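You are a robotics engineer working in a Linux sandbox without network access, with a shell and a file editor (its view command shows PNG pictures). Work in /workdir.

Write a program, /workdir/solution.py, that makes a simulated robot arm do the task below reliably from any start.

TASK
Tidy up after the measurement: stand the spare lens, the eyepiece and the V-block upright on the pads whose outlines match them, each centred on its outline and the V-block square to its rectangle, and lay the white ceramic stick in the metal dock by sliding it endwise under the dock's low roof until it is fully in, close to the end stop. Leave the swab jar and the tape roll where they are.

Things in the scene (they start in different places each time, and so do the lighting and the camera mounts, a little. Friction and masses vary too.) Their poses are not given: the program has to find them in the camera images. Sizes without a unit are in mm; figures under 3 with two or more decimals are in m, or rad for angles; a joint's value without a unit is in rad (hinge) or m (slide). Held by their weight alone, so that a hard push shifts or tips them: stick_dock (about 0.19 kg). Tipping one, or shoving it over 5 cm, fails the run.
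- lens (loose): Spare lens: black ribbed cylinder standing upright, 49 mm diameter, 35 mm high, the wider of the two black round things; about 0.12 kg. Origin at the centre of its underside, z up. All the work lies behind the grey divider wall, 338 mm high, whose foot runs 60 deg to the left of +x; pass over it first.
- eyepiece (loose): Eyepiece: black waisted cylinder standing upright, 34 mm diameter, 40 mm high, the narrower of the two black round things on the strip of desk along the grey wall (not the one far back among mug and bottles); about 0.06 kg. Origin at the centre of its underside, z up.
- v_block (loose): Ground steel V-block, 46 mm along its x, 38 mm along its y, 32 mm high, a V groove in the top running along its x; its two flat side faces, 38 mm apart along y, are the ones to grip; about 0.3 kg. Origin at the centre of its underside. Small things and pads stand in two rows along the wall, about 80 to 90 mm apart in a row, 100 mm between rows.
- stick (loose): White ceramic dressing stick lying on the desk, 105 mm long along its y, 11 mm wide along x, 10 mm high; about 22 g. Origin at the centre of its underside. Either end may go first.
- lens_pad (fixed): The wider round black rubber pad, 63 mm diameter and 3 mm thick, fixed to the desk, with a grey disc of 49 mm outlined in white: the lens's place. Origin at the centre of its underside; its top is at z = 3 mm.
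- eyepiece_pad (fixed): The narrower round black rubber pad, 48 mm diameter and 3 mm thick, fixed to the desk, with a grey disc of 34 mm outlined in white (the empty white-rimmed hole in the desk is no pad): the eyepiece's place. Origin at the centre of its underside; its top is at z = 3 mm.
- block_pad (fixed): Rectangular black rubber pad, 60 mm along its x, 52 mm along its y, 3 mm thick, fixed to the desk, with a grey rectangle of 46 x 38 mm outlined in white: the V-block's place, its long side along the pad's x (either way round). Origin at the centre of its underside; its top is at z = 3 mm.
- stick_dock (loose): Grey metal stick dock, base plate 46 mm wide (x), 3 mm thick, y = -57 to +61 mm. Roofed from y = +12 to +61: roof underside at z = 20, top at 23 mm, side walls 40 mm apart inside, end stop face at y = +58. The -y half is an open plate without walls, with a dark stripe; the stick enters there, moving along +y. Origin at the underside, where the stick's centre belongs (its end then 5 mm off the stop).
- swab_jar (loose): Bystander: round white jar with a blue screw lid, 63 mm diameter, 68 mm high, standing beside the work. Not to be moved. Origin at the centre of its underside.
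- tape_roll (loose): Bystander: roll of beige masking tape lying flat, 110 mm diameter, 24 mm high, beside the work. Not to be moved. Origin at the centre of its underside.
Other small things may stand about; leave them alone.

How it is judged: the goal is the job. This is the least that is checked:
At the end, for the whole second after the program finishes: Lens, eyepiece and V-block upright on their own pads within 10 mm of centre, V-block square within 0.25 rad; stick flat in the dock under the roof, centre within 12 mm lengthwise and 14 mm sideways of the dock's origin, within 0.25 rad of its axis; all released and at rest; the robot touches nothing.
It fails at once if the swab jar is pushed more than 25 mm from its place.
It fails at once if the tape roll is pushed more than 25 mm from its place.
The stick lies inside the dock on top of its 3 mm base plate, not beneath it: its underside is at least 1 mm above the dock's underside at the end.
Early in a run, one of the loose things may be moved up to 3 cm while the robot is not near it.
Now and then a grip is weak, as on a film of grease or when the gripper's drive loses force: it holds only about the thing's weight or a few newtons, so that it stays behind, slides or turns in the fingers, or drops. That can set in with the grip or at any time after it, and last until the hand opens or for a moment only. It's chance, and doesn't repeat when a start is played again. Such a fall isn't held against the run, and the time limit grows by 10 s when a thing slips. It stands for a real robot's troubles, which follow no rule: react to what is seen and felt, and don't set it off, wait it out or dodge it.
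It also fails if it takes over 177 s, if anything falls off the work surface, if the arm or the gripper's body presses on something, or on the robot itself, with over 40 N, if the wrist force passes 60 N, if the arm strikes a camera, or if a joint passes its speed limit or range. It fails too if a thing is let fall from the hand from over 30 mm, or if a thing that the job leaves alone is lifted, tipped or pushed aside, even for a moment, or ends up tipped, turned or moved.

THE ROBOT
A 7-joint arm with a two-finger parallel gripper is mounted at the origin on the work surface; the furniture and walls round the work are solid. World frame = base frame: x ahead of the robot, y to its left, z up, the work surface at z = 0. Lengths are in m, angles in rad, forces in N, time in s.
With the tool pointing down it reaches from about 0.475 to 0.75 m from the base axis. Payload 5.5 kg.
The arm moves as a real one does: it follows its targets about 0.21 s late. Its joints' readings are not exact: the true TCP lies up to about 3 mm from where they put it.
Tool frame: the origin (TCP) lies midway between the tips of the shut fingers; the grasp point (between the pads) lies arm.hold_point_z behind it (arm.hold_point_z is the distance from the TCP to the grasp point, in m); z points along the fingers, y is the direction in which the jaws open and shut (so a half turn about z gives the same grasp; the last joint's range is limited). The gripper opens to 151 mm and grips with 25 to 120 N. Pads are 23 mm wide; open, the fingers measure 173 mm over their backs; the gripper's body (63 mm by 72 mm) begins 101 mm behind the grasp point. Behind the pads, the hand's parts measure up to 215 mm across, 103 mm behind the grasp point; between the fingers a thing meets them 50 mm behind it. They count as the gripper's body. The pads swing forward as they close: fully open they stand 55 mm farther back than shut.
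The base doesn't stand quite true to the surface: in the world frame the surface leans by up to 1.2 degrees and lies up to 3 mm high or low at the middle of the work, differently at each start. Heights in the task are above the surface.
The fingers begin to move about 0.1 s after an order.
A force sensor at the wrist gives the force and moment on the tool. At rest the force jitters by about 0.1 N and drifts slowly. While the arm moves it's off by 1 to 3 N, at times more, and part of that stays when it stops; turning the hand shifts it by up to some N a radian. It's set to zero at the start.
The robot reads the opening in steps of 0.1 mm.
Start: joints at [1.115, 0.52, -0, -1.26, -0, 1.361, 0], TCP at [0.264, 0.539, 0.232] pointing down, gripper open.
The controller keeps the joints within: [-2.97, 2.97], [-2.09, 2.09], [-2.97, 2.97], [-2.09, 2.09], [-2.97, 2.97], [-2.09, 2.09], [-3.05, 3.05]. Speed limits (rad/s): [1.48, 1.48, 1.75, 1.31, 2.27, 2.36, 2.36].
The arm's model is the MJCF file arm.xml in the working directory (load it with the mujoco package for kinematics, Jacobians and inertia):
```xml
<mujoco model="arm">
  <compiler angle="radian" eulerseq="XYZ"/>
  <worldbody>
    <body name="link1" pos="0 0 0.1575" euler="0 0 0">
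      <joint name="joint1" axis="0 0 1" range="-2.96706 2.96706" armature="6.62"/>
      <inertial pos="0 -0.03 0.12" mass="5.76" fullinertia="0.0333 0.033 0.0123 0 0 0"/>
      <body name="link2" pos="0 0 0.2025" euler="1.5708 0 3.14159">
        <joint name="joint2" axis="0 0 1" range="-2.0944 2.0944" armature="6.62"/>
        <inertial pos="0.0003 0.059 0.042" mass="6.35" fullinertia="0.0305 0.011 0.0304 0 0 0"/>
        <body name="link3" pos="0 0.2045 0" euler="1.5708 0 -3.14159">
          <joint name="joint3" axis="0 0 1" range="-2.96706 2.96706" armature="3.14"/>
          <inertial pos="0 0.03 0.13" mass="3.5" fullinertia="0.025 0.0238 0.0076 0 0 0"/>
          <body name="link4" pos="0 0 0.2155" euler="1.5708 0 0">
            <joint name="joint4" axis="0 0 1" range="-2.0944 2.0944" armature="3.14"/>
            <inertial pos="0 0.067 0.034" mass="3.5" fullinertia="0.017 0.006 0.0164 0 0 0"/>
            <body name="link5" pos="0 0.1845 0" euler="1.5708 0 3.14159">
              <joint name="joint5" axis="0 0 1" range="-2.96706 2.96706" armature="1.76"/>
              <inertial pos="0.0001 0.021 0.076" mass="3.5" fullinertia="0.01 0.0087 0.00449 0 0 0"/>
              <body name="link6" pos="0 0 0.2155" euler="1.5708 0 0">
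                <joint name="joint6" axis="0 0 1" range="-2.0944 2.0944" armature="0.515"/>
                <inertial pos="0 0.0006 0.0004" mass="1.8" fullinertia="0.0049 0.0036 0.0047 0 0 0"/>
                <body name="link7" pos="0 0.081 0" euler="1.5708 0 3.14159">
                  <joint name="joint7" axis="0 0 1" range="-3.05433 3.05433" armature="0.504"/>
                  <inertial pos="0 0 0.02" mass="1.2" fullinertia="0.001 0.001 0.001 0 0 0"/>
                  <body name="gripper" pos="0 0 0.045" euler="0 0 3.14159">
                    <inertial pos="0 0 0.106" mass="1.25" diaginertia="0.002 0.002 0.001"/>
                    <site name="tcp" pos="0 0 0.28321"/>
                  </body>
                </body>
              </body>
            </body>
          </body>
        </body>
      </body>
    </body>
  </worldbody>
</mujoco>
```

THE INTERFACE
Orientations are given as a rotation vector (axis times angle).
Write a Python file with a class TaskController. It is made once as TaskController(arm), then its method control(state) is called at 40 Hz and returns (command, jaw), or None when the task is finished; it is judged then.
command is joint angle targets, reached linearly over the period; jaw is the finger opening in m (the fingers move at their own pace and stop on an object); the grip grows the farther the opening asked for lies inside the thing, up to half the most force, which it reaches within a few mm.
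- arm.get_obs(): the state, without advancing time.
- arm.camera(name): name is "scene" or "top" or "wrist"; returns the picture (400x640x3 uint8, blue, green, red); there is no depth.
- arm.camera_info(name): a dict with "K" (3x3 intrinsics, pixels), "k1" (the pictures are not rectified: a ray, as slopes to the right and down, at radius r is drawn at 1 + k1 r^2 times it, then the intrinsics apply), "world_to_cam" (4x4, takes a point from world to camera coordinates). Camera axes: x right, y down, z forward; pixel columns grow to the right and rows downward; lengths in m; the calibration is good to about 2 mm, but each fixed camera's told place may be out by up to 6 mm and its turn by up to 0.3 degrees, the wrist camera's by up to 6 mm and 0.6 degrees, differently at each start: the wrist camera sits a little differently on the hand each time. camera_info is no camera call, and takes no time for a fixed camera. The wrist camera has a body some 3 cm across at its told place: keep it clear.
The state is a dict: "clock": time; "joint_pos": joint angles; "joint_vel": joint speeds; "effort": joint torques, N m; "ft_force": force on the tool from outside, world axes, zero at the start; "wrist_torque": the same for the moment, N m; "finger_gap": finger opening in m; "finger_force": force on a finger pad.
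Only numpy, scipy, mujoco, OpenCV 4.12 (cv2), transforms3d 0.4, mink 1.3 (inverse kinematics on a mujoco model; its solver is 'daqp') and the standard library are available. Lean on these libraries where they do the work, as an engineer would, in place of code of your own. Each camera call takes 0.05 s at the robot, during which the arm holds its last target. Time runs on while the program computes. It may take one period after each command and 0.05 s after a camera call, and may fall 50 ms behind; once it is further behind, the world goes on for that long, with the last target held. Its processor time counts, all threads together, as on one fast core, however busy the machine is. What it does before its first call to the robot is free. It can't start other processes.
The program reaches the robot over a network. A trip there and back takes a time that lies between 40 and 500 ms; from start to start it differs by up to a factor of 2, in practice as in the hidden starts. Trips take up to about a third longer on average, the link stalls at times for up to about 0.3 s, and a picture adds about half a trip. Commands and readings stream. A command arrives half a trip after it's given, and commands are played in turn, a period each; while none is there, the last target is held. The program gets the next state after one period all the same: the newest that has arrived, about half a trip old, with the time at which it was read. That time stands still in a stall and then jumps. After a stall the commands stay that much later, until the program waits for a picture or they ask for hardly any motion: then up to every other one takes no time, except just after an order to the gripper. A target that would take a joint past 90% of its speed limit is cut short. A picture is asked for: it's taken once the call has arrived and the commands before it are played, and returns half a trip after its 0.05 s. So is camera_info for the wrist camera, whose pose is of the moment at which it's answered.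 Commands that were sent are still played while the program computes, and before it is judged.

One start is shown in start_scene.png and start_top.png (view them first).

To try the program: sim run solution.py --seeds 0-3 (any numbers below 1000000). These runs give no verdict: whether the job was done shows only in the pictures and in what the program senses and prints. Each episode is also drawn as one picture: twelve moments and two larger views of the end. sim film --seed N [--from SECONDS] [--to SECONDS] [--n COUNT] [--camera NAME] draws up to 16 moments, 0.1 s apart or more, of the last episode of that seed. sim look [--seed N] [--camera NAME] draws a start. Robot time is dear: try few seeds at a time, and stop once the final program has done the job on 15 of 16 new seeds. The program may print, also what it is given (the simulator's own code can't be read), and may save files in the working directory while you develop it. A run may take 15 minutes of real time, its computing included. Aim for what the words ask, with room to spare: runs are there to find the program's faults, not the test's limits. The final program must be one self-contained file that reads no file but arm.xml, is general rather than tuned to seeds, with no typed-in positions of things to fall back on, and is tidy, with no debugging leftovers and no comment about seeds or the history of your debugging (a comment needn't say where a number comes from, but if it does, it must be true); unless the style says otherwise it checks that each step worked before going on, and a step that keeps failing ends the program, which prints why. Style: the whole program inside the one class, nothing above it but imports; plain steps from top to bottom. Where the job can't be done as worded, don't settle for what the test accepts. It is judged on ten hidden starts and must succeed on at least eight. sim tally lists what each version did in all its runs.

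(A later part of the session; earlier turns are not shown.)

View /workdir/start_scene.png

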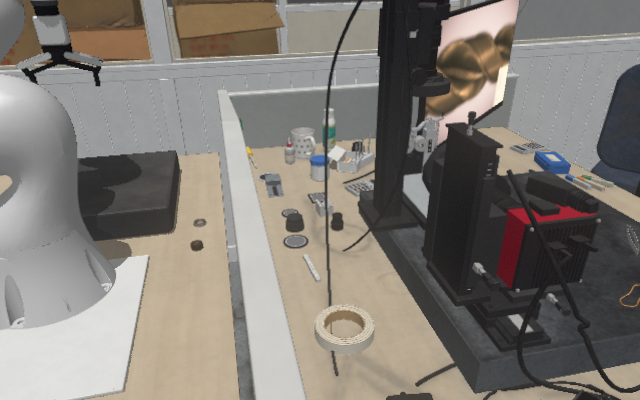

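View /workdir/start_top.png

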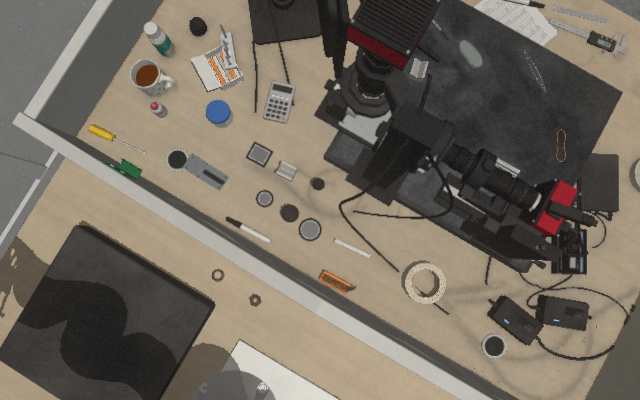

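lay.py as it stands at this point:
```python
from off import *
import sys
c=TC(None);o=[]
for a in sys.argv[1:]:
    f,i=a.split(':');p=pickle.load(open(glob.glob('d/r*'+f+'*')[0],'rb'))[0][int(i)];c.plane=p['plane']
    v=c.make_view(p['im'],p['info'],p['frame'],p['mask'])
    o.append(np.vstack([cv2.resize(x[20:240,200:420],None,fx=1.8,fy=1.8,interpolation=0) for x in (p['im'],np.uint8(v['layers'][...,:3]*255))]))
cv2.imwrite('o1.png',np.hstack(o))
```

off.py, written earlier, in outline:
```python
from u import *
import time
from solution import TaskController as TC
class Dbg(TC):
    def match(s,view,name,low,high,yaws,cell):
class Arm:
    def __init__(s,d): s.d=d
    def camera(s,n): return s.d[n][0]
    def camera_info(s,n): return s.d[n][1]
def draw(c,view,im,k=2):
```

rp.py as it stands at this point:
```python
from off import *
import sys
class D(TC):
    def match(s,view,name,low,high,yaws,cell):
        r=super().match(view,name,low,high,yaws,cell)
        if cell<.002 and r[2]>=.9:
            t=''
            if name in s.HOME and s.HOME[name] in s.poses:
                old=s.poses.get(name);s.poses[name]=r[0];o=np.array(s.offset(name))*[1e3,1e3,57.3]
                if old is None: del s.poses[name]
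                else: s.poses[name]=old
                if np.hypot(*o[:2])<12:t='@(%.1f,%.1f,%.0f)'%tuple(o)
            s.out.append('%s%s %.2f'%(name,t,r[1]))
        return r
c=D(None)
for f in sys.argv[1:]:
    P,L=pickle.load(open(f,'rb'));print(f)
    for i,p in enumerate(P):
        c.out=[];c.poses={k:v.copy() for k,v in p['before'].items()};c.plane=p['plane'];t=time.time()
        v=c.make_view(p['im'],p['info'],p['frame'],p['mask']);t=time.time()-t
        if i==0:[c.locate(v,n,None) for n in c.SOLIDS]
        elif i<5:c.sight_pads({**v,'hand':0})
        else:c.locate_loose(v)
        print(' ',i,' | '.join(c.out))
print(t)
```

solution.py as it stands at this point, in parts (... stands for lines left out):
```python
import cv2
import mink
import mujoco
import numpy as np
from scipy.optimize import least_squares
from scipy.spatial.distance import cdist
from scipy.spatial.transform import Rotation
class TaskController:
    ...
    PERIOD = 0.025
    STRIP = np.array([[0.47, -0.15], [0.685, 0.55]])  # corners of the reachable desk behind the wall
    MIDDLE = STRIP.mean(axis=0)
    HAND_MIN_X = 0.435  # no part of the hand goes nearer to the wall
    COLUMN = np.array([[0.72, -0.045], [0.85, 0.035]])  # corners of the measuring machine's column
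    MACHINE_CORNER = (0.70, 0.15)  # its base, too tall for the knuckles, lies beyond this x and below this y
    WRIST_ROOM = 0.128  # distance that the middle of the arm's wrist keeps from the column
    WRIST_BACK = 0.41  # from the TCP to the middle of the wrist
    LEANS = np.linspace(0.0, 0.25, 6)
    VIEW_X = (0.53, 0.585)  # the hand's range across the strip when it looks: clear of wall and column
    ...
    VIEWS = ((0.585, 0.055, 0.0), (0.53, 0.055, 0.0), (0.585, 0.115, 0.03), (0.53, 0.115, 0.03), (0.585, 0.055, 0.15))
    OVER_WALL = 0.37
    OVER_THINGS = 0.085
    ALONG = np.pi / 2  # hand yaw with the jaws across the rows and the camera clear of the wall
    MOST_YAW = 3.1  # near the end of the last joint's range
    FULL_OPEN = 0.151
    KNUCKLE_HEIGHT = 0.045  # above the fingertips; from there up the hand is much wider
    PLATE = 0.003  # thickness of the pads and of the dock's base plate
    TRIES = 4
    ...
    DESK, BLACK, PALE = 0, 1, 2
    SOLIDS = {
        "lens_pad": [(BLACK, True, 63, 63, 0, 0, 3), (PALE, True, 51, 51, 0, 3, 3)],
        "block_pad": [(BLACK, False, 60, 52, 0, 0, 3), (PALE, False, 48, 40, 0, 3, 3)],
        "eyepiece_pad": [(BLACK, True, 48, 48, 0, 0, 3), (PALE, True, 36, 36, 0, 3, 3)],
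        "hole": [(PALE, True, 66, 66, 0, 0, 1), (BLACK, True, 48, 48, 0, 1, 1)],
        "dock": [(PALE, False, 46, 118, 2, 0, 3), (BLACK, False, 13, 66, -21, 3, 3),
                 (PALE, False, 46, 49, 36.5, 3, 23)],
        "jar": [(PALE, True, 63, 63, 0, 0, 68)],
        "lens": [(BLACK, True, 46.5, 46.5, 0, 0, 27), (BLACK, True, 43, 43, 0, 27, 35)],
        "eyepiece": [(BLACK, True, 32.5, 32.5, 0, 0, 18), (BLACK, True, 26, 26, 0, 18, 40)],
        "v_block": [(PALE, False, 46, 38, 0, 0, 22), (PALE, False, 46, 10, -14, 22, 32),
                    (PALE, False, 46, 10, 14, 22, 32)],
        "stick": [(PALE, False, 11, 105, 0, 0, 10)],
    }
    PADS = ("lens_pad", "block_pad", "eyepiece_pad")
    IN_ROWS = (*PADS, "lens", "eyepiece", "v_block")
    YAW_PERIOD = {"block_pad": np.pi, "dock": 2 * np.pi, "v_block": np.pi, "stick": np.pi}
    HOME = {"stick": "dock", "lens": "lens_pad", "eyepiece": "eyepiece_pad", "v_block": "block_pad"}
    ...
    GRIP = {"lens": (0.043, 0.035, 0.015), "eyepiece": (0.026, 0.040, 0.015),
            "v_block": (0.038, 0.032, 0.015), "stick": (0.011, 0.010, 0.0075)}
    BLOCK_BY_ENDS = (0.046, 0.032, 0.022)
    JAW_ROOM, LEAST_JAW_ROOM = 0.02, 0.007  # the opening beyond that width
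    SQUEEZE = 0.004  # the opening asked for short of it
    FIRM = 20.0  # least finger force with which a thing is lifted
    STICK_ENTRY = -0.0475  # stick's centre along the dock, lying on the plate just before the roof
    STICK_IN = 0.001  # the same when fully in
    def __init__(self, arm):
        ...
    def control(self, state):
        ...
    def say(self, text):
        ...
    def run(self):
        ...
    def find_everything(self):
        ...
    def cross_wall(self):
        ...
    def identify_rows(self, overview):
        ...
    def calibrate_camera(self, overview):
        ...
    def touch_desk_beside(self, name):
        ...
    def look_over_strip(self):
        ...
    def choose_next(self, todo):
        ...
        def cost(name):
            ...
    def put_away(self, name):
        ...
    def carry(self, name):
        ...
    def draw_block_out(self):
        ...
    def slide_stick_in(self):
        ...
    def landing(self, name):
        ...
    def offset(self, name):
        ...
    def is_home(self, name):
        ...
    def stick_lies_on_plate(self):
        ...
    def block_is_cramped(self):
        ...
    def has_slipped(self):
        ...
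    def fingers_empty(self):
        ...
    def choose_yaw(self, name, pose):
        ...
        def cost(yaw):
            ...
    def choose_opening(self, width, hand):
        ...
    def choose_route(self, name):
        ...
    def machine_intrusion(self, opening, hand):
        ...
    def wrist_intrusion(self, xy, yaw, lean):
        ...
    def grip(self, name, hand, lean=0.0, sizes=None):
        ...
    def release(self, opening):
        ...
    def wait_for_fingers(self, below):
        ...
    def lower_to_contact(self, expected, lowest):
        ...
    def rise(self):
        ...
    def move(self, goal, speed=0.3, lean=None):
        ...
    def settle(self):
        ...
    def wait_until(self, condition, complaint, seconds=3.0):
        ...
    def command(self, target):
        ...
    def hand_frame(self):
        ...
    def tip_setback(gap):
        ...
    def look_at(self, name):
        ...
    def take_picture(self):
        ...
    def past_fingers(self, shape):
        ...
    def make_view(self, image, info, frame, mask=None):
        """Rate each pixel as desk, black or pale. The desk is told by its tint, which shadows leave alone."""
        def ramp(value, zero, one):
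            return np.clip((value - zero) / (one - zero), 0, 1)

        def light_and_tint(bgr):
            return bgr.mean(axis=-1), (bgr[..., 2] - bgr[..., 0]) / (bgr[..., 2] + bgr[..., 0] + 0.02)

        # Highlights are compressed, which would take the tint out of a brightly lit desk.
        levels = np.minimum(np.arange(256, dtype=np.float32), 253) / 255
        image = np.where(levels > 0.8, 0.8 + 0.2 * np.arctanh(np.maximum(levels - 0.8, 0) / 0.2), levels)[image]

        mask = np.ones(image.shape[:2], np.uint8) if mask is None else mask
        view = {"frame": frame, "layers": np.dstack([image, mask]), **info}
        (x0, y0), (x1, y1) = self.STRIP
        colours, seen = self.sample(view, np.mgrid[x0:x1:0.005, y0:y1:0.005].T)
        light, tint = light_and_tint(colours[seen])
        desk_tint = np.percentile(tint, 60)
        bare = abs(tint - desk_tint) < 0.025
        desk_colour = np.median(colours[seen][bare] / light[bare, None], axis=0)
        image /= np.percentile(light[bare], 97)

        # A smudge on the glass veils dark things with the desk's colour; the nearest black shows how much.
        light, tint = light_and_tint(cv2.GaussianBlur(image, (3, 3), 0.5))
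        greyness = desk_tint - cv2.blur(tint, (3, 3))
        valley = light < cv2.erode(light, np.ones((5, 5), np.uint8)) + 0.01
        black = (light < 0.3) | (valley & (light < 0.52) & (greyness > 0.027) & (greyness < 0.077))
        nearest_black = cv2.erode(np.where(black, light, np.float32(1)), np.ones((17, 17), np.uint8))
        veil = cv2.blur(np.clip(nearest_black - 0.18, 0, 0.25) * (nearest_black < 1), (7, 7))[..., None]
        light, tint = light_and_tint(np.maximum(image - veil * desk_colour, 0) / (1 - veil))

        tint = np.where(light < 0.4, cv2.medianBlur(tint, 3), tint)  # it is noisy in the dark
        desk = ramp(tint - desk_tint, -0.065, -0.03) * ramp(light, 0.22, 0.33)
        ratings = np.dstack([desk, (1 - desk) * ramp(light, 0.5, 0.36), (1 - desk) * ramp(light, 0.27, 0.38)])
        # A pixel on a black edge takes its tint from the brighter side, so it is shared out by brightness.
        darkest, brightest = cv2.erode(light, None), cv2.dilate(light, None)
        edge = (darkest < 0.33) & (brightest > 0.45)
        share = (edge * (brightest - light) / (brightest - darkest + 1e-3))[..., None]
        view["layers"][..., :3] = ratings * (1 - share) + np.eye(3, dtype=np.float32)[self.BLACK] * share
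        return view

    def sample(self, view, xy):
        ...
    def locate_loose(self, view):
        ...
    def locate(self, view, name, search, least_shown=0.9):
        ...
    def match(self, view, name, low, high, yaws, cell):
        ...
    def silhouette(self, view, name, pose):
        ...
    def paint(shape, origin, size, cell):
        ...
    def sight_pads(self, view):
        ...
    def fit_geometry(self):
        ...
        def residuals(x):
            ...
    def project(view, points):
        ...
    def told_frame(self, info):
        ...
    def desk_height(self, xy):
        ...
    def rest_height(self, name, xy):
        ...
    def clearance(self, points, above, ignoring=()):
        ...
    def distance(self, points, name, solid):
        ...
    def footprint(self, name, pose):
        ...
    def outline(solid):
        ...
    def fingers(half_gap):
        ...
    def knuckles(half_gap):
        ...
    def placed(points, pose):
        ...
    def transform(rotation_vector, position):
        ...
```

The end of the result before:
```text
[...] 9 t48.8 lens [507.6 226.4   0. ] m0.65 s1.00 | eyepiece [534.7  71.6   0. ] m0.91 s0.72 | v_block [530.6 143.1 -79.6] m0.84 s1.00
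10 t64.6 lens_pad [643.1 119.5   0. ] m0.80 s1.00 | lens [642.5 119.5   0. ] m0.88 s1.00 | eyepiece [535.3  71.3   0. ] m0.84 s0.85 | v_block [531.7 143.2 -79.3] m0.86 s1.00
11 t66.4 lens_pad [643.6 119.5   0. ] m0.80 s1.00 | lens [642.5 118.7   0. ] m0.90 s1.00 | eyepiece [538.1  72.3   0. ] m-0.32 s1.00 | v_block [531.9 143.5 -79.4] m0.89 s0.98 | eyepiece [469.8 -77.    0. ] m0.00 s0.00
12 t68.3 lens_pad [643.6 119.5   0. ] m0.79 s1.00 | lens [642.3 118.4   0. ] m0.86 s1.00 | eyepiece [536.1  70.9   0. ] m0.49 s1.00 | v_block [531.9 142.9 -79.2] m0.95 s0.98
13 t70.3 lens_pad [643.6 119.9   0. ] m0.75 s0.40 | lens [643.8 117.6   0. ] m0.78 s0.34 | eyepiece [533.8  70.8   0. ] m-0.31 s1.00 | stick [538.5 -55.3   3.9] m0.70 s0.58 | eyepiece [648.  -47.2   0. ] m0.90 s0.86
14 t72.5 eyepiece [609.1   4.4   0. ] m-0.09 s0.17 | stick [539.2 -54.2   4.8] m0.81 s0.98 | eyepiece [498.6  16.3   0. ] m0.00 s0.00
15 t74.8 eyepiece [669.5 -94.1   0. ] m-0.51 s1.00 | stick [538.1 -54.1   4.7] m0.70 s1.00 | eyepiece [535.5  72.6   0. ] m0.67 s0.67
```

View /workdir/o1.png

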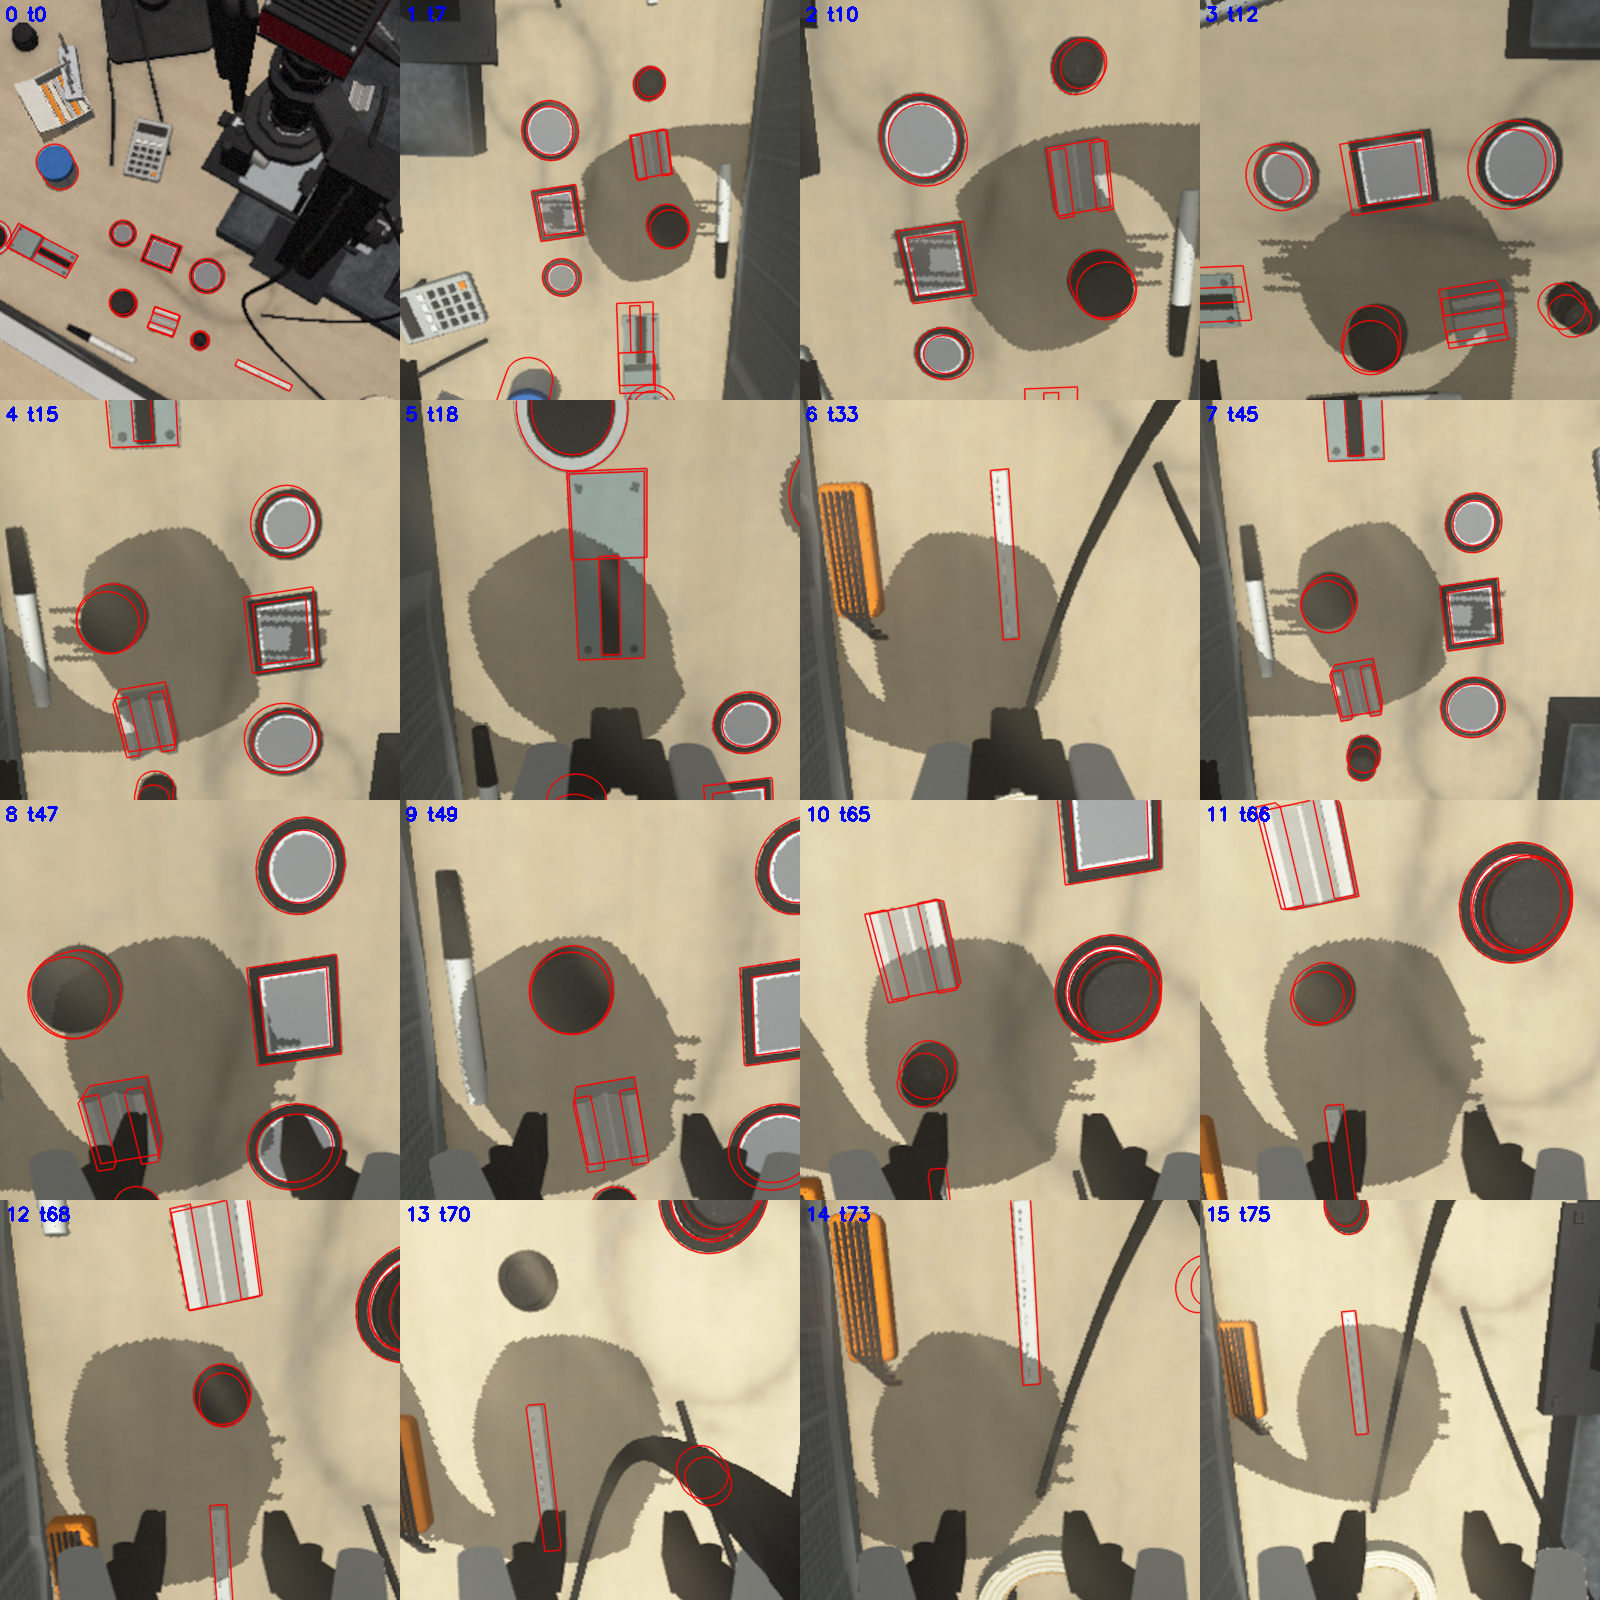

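```bash
cd /workdir && python lay.py 4000:7 4000:8 4000:11 4000:13 && cat > a18.py <<'E'
from off import *
c=TC(None)
def stats(f,i,names):
    P,L=pickle.load(open(glob.glob('d/r*'+f+'*')[0],'rb'));p=P[i];c.plane=p['plane']
    levels = np.minimum(np.arange(256, dtype=np.float32), 253) / 255
    im = np.where(levels > 0.8, 0.8 + 0.2 * np.arctanh(np.maximum(levels - 0.8, 0) / 0.2), levels)[p['im']]
    v={'frame':p['frame'],'layers':np.dstack([im,p['mask']]).astype(np.float32),**p['info']}
    (x0, y0), (x1, y1) = c.STRIP
    col,seen=c.sample(v,np.mgrid[x0:x1:0.005, y0:y1:0.005].T)
    lt=lambda b:(b.mean(-1),(b[...,2]-b[...,0])/(b[...,2]+b[...,0]+.02))
    l,t=lt(col[seen]);dt=np.percentile(t,60);bare=abs(t-dt)<.025;top=np.percentile(l[bare],97)
    s='%s %d dt%.3f shadow pct %s'%(f,i,dt,np.round(np.percentile(l[bare],[1,3,8,15])/top,2))
    for n in names:
        xy=P[4]['after'][n][:2]+np.mgrid[-.008:.009:.002,-.008:.009:.002].T
        px=c.project(v,np.dstack([xy,c.desk_height(xy)+.035])).astype(int).reshape(-1,2).clip(0,[639,399])
        l2,t2=lt(im[px[:,1],px[:,0]]/top); s+=' | %s l%.2f grey%.3f'%(n,np.median(l2),dt-np.median(t2))
    print(s)
for i in (7,8,9): stats('4000',i,['lens'])
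for i in (10,11,12,13): stats('4000',i,['eyepiece'])
for f in sorted(glob.glob('d/r*.pkl')):
    for i in (4,5): stats(f[-8:-4],i,[])
E
python a18.py
```

View /workdir/o1.png

```text
4000 7 dt0.128 shadow pct [0.33 0.45 0.55 0.57] | lens l0.40 grey0.019
4000 8 dt0.127 shadow pct [0.36 0.42 0.49 0.52] | lens l0.36 grey0.021
4000 9 dt0.127 shadow pct [0.25 0.35 0.55 0.56] | lens l0.27 grey0.031
4000 10 dt0.125 shadow pct [0.28 0.48 0.51 0.53] | eyepiece l0.24 grey0.032
4000 11 dt0.124 shadow pct [0.32 0.4  0.52 0.55] | eyepiece l0.39 grey0.005
4000 12 dt0.129 shadow pct [0.27 0.4  0.55 0.56] | eyepiece l0.31 grey0.018
4000 13 dt0.120 shadow pct [0.23 0.24 0.43 0.57] | eyepiece l0.38 grey0.020
1305 4 dt0.127 shadow pct [0.44 0.47 0.51 0.53]
1305 5 dt0.132 shadow pct [0.53 0.56 0.95 0.95]
1394 4 dt0.183 shadow pct [0.55 0.59 0.61 0.81]
1394 5 dt0.186 shadow pct [0.59 0.6  0.62 0.94]
1393 4 dt0.127 shadow pct [0.44 0.47 0.51 0.53]
1393 5 dt0.131 shadow pct [0.52 0.54 0.94 0.95]
1395 4 dt0.150 shadow pct [0.48 0.51 0.54 0.8 ]
1395 5 dt0.153 shadow pct [0.53 0.54 0.94 0.95]
1673 4 dt0.166 shadow pct [0.5  0.53 0.58 0.59]
1673 5 dt0.169 shadow pct [0.58 0.59 0.59 0.59]
1672 4 dt0.134 shadow pct [0.41 0.42 0.45 0.48]
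1672 5 dt0.142 shadow pct [0.47 0.47 0.48 0.48]
1676 4 dt0.144 shadow pct [0.39 0.49 0.54 0.56]
1676 5 dt0.147 shadow pct [0.55 0.55 0.57 0.86]
1674 4 dt0.183 shadow pct [0.55 0.59 0.61 0.81]
1674 5 dt0.186 shadow pct [0.59 0.6  0.62 0.94]
2005 4 dt0.134 shadow pct [0.55 0.62 0.65 0.69]
2005 5 dt0.136 shadow pct [0.62 0.64 0.82 0.91]
2002 4 dt0.166 shadow pct [0.5  0.53 0.58 0.59]
2002 5 dt0.169 shadow pct [0.58 0.59 0.59 0.59]
2006 4 dt0.196 shadow pct [0.5  0.53 0.57 0.6 ]
2006 5 dt0.195 shadow pct [0.6  0.61 0.62 0.63]
2054 4 dt0.177 shadow pct [0.53 0.56 0.6  0.61]
2054 5 dt0.177 shadow pct [0.6  0.6  0.61 0.62]
2046 4 dt0.146 shadow pct [0.32 0.56 0.62 0.72]
2046 5 dt0.145 shadow pct [0.59 0.66 0.88 0.91]
2125 4 dt0.141 shadow pct [0.36 0.4  0.47 0.54]
2125 5 dt0.142 shadow pct [0.4  0.47 0.51 0.53]
2254 4 dt0.149 shadow pct [0.62 0.63 0.8  0.85]
2254 5 dt0.150 shadow pct [0.63 0.63 0.64 0.86]
2253 4 dt0.141 shadow pct [0.36 0.4  0.47 0.54]
2253 5 dt0.142 shadow pct [0.4  0.48 0.51 0.53]
2255 4 dt0.146 shadow pct [0.32 0.57 0.63 0.76]
2255 5 dt0.145 shadow pct [0.59 0.66 0.88 0.91]
2442 4 dt0.117 shadow pct [0.5  0.53 0.57 0.61]
2442 5 dt0.119 shadow pct [0.59 0.6  0.61 0.61]
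2441 4 dt0.141 shadow pct [0.36 0.4  0.47 0.54]
2441 5 dt0.142 shadow pct [0.39 0.47 0.52 0.53]
2976 4 dt0.129 shadow pct [0.49 0.55 0.6  0.63]
2976 5 dt0.129 shadow pct [0.58 0.59 0.6  0.65]
3354 4 dt0.161 shadow pct [0.55 0.6  0.71 0.84]
3354 5 dt0.164 shadow pct [0.67 0.67 0.68 0.93]
3436 4 dt0.146 shadow pct [0.52 0.55 0.6  0.63]
3436 5 dt0.151 shadow pct [0.61 0.63 0.63 0.64]
4000 4 dt0.128 shadow pct [0.31 0.39 0.53 0.56]
4000 5 dt0.129 shadow pct [0.54 0.55 0.56 0.57]
```

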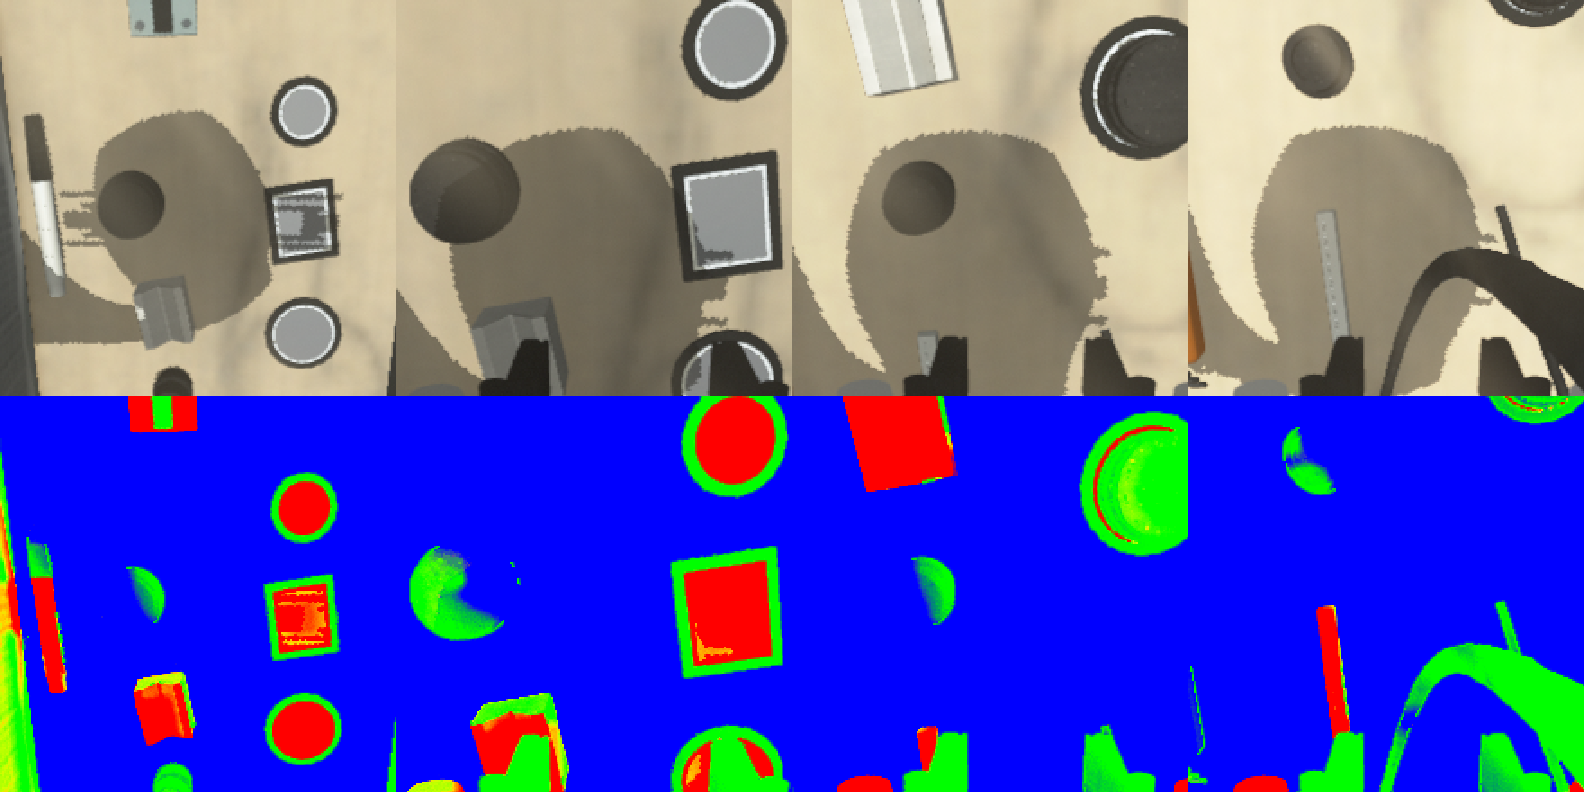

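```bash
cd /workdir && cp solution.py v18.py && python rp.py d/r*.pkl > rp_old.txt && python - <<'E'
s=open('solution.py').read()
def R(a,b):
    global s
    assert s.count(a)==1,a
    s=s.replace(a,b)
R('''        image /= np.percentile(light[bare], 97)
''','''        lit = np.percentile(light[bare], 97)
        shadow = np.median(np.r_[light[bare & (light < 0.75 * lit)] / lit, 0.5])
        image /= lit
''')
R('''        black = (light < 0.3) | (valley & (light < 0.52) & (greyness > 0.027) & (greyness < 0.077))
''','''        unlike_shadow = (light < min(0.78 * shadow, 0.46)) | (valley & (light < 0.52) & (greyness > 0.027))
        black = (light < 0.3) | (unlike_shadow & (greyness < 0.077))
''')
open('solution.py','w').write(s)
E
python rp.py d/r*.pkl > rp_new.txt; python - <<'E'
import re
f=None
for a,b in zip(open('rp_old.txt'),open('rp_new.txt')):
    if a.startswith('d/'): f=a.strip();continue
    A=a.strip().split(' | ');B=b.strip().split(' | ')
    if len(A)!=len(B): print(f,'\n  ',a,'  ',b);continue
    for x,y in zip(A,B):
        try:
            u,v=float(x.split()[-1]),float(y.split()[-1])
        except: continue
        o=[np for np in (re.findall(r'@\((.*?),(.*?),',z) for z in (x,y))]
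        d=max(abs(float(p)-float(q)) for p,q in zip(o[0][0],o[1][0])) if o[0] and o[1] else 0
        if abs(u-v)>.05 or d>1: print(f[-8:-4],A[0].split()[0],x,'->',y)
E
python lay.py 4000:7 4000:8 4000:11 4000:13
```

View /workdir/o1.png

```text
1305 13 v_block@(0.3,-0.7,-0) 0.83 -> v_block@(0.3,-0.7,-0) 0.76
d/r226237_1676.pkl 
     18 lens_pad 0.68 | eyepiece_pad 0.72 | block_pad 0.71 | dock 0.86 | lens@(-1.6,0.9,0) 0.86 | eyepiece@(0.6,1.0,0) 0.85 | v_block@(0.8,-1.0,-0) 0.69
      18 lens_pad 0.68 | eyepiece_pad 0.72 | block_pad 0.71 | lens@(-1.6,0.9,0) 0.86 | eyepiece@(0.6,1.0,0) 0.85 | v_block@(0.8,-1.0,-0) 0.69

1674 17 17 lens_pad 0.38 -> 17 lens_pad 0.63
1674 19 19 lens_pad 0.62 -> 19 lens_pad 0.70
1674 19 lens@(-2.6,-0.7,0) 0.94 -> lens@(-2.5,-0.7,0) 0.84
2005 10 v_block 0.93 -> v_block 0.86
2006 7 v_block 0.87 -> v_block 0.80
2046 7 eyepiece 0.64 -> eyepiece 0.75
2253 7 v_block 0.80 -> v_block 0.73
2255 7 eyepiece 0.61 -> eyepiece 0.73
2255 10 10 eyepiece 0.83 -> 10 eyepiece 0.77
2442 13 13 v_block 0.91 -> 13 v_block 0.84
2976 10 v_block 0.84 -> v_block 0.78
2976 11 11 lens 0.44 -> 11 lens 0.50
3354 3 eyepiece_pad 0.49 -> eyepiece_pad 0.55
3354 9 9 eyepiece 0.28 -> 9 eyepiece 0.23
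3354 13 eyepiece@(1.5,1.7,0) 0.75 -> eyepiece@(0.0,-0.0,0) 0.77
3354 14 eyepiece@(1.9,0.1,0) 0.79 -> eyepiece@(0.8,0.2,0) 0.81
3354 15 eyepiece@(-0.2,0.5,0) 0.94 -> eyepiece@(-0.1,0.6,0) 0.88
4000 7 7 lens -0.49 -> 7 lens 0.32
4000 8 8 lens -0.05 -> 8 lens 0.37
4000 11 eyepiece -0.32 -> eyepiece 0.31
4000 13 13 eyepiece -0.31 -> 13 eyepiece -0.13
```

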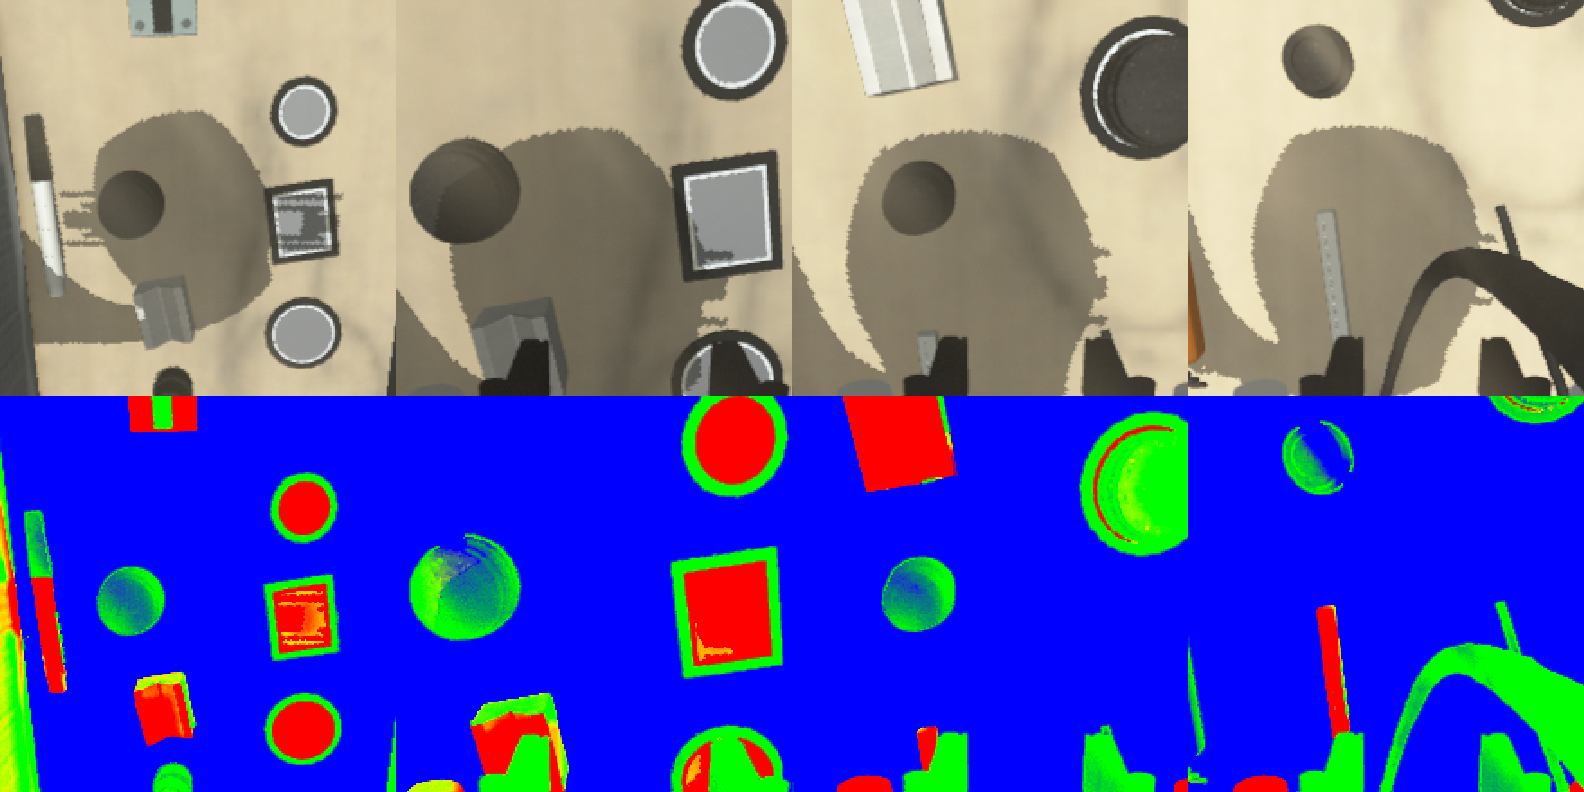

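```bash
cd /workdir && cat > cmp.py <<'E'
import re,sys
f=None
for a,b in zip(open('rp_old.txt'),open('rp_new.txt')):
    if a.startswith('d/'): f=a.strip();continue
    A=a.strip().split(' | ');B=b.strip().split(' | ')
    if len(A)!=len(B): print(f,'\n  ',a,'  ',b);continue
    for x,y in zip(A,B):
        try:
            u,v=float(x.split()[-1]),float(y.split()[-1])
        except: continue
        o=[np for np in (re.findall(r'@\((.*?),(.*?),',z) for z in (x,y))]
        d=max(abs(float(p)-float(q)) for p,q in zip(o[0][0],o[1][0])) if o[0] and o[1] else 0
        if abs(u-v)>.05 or d>1: print(f[-8:-4],A[0].split()[0],x,'->',y)
E
cp v18.py solution.py; python - <<'E'
s=open('solution.py').read()
def R(a,b):
    global s
    assert s.count(a)==1,a
    s=s.replace(a,b)
R('''        image /= np.percentile(light[bare], 97)
''','''        lit = np.percentile(light[bare], 97)
        shadow = min(float(np.median(np.r_[light[bare & (light < 0.75 * lit)] / lit, 0.5])), 0.6)
        image /= lit
''')
R('''        greyness = desk_tint''','''        light_enough = ramp(light, 0.74 * shadow, 0.84 * shadow)  # the desk is never much darker than in shadow
        greyness = desk_tint''')
R("* ramp(light, 0.22, 0.33)\n","* ramp(light, 0.22, 0.33) * light_enough\n")
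open('solution.py','w').write(s)
E
python rp.py d/r*.pkl > rp_new.txt; python cmp.py; python lay.py 4000:8 4000:11 1672:7 2253:7
```

View /workdir/o1.png

```text
1394 0 eyepiece 0.87 -> eyepiece 0.92
d/r225043_1393.pkl 
     9 lens_pad 0.81 | lens@(-0.5,0.1,0) 0.93
      9 lens_pad 0.81 | lens@(-0.5,0.1,0) 0.93 | eyepiece 0.97

1393 18 eyepiece_pad 0.75 -> eyepiece_pad 0.87
1393 20 eyepiece_pad 0.76 -> eyepiece_pad 0.89
1393 22 eyepiece_pad 0.76 -> eyepiece_pad 0.89
1395 0 lens 0.88 -> lens 0.93
1395 0 eyepiece 0.78 -> eyepiece 0.86
1673 0 eyepiece 0.84 -> eyepiece 0.89
1673 9 9 lens_pad 0.81 -> 9 lens_pad 0.90
1673 11 eyepiece_pad 0.81 -> eyepiece_pad 0.90
1673 14 block_pad 0.78 -> block_pad 0.89
1673 15 block_pad 0.79 -> block_pad 0.90
1673 16 block_pad 0.77 -> block_pad 0.87
1673 16 v_block@(1.3,0.4,-0) 0.16 -> v_block@(1.2,0.2,-0) 0.24
1672 1 eyepiece_pad 0.88 -> eyepiece_pad 0.94
1672 12 12 eyepiece_pad 0.84 -> 12 eyepiece_pad 0.90
1672 13 13 eyepiece_pad 0.78 -> 13 eyepiece_pad 0.84
1672 18 eyepiece_pad 0.76 -> eyepiece_pad 0.89
1676 0 eyepiece 0.82 -> eyepiece 0.88
1676 7 eyepiece 0.88 -> eyepiece 0.94
1676 18 eyepiece_pad 0.72 -> eyepiece_pad 0.81
1676 18 block_pad 0.71 -> block_pad 0.78
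1674 0 eyepiece 0.87 -> eyepiece 0.92
1674 10 10 lens_pad 0.63 -> 10 lens_pad 0.81
1674 14 14 eyepiece_pad 0.70 -> 14 eyepiece_pad 0.81
1674 17 17 lens_pad 0.38 -> 17 lens_pad 0.75
1674 17 lens@(-2.2,-0.0,0) 0.88 -> lens@(-2.7,0.0,0) 0.93
1674 19 19 lens_pad 0.62 -> 19 lens_pad 0.77
2005 0 lens 0.88 -> lens 0.93
2005 0 eyepiece 0.75 -> eyepiece 0.86
2002 0 eyepiece 0.84 -> eyepiece 0.89
2002 9 9 lens_pad 0.74 -> 9 lens_pad 0.81
2002 11 11 lens_pad 0.77 -> 11 lens_pad 0.85
2002 11 eyepiece_pad 0.77 -> eyepiece_pad 0.84
2002 14 14 block_pad 0.82 -> 14 block_pad 0.87
2002 19 block_pad 0.65 -> block_pad 0.74
2006 17 17 eyepiece_pad 0.76 -> 17 eyepiece_pad 0.81
2006 19 19 lens_pad 0.73 -> 19 lens_pad 0.79
2054 9 9 eyepiece_pad 0.77 -> 9 eyepiece_pad 0.85
2054 11 11 lens_pad 0.72 -> 11 lens_pad 0.78
2054 11 eyepiece_pad 0.81 -> eyepiece_pad 0.87
2054 17 17 block_pad 0.70 -> 17 block_pad 0.79
2046 0 eyepiece 0.84 -> eyepiece 0.91
2046 7 eyepiece 0.64 -> eyepiece 0.92
2046 10 10 eyepiece 0.80 -> 10 eyepiece 0.95
2046 18 eyepiece_pad 0.69 -> eyepiece_pad 0.76
2046 18 eyepiece@(-0.1,-0.5,0) 0.85 -> eyepiece@(-0.2,-0.5,0) 0.92
2125 0 eyepiece 0.83 -> eyepiece 0.89
2254 0 lens 0.87 -> lens 0.92
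2253 0 eyepiece 0.83 -> eyepiece 0.89
d/r226999_2253.pkl 
     13 lens 0.96 | stick -0.95
      13 lens 0.98

2255 0 eyepiece 0.84 -> eyepiece 0.91
2255 7 eyepiece 0.61 -> eyepiece 0.92
2255 8 8 lens 0.86 -> 8 lens 0.92
2255 10 10 eyepiece 0.83 -> 10 eyepiece 0.91
2255 11 11 lens_pad 0.76 -> 11 lens_pad 0.82
2442 20 20 lens_pad 0.75 -> 20 lens_pad 0.83
2442 20 eyepiece_pad 0.72 -> eyepiece_pad 0.79
2441 0 eyepiece 0.83 -> eyepiece 0.89
d/r227370_2441.pkl 
     14 dock 0.90 | stick@(-1.1,3.4,2) 0.74
      14 dock 0.91

2441 18 18 lens_pad 0.78 -> 18 lens_pad 0.84
2441 22 22 lens_pad 0.73 -> 22 lens_pad 0.78
2441 22 eyepiece_pad 0.78 -> eyepiece_pad 0.89
2441 22 eyepiece@(0.1,-0.5,0) 0.95 -> eyepiece@(-0.0,-1.6,0) 0.96
2976 1 eyepiece_pad 0.83 -> eyepiece_pad 0.88
2976 8 8 lens 0.57 -> 8 lens 0.90
2976 9 9 lens 0.55 -> 9 lens 0.89
2976 10 10 lens 0.45 -> 10 lens 0.87
2976 11 11 lens 0.44 -> 11 lens 0.91
3354 0 eyepiece 0.80 -> eyepiece 0.88
3354 7 7 lens 0.08 -> 7 lens 0.19
3354 9 9 eyepiece 0.28 -> 9 eyepiece 0.57
3354 11 11 eyepiece 0.85 -> 11 eyepiece 0.93
3354 13 13 eyepiece_pad 0.32 -> 13 eyepiece_pad 0.43
3354 14 14 eyepiece_pad 0.20 -> 14 eyepiece_pad 0.43
3354 14 eyepiece@(1.9,0.1,0) 0.79 -> eyepiece@(-0.8,1.2,0) 0.88
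3354 15 15 eyepiece_pad 0.72 -> 15 eyepiece_pad 0.77
3354 15 lens -0.08 -> lens 0.00
4000 0 eyepiece 0.84 -> eyepiece 0.89
4000 7 7 lens -0.49 -> 7 lens 0.77
4000 7 eyepiece 0.82 -> eyepiece 0.92
4000 8 8 lens -0.05 -> 8 lens 0.64
4000 9 9 lens 0.65 -> 9 lens 0.95
4000 11 eyepiece -0.32 -> eyepiece 0.80
4000 12 eyepiece 0.49 -> eyepiece 0.98
4000 13 13 eyepiece -0.31 -> 13 eyepiece 0.20
```

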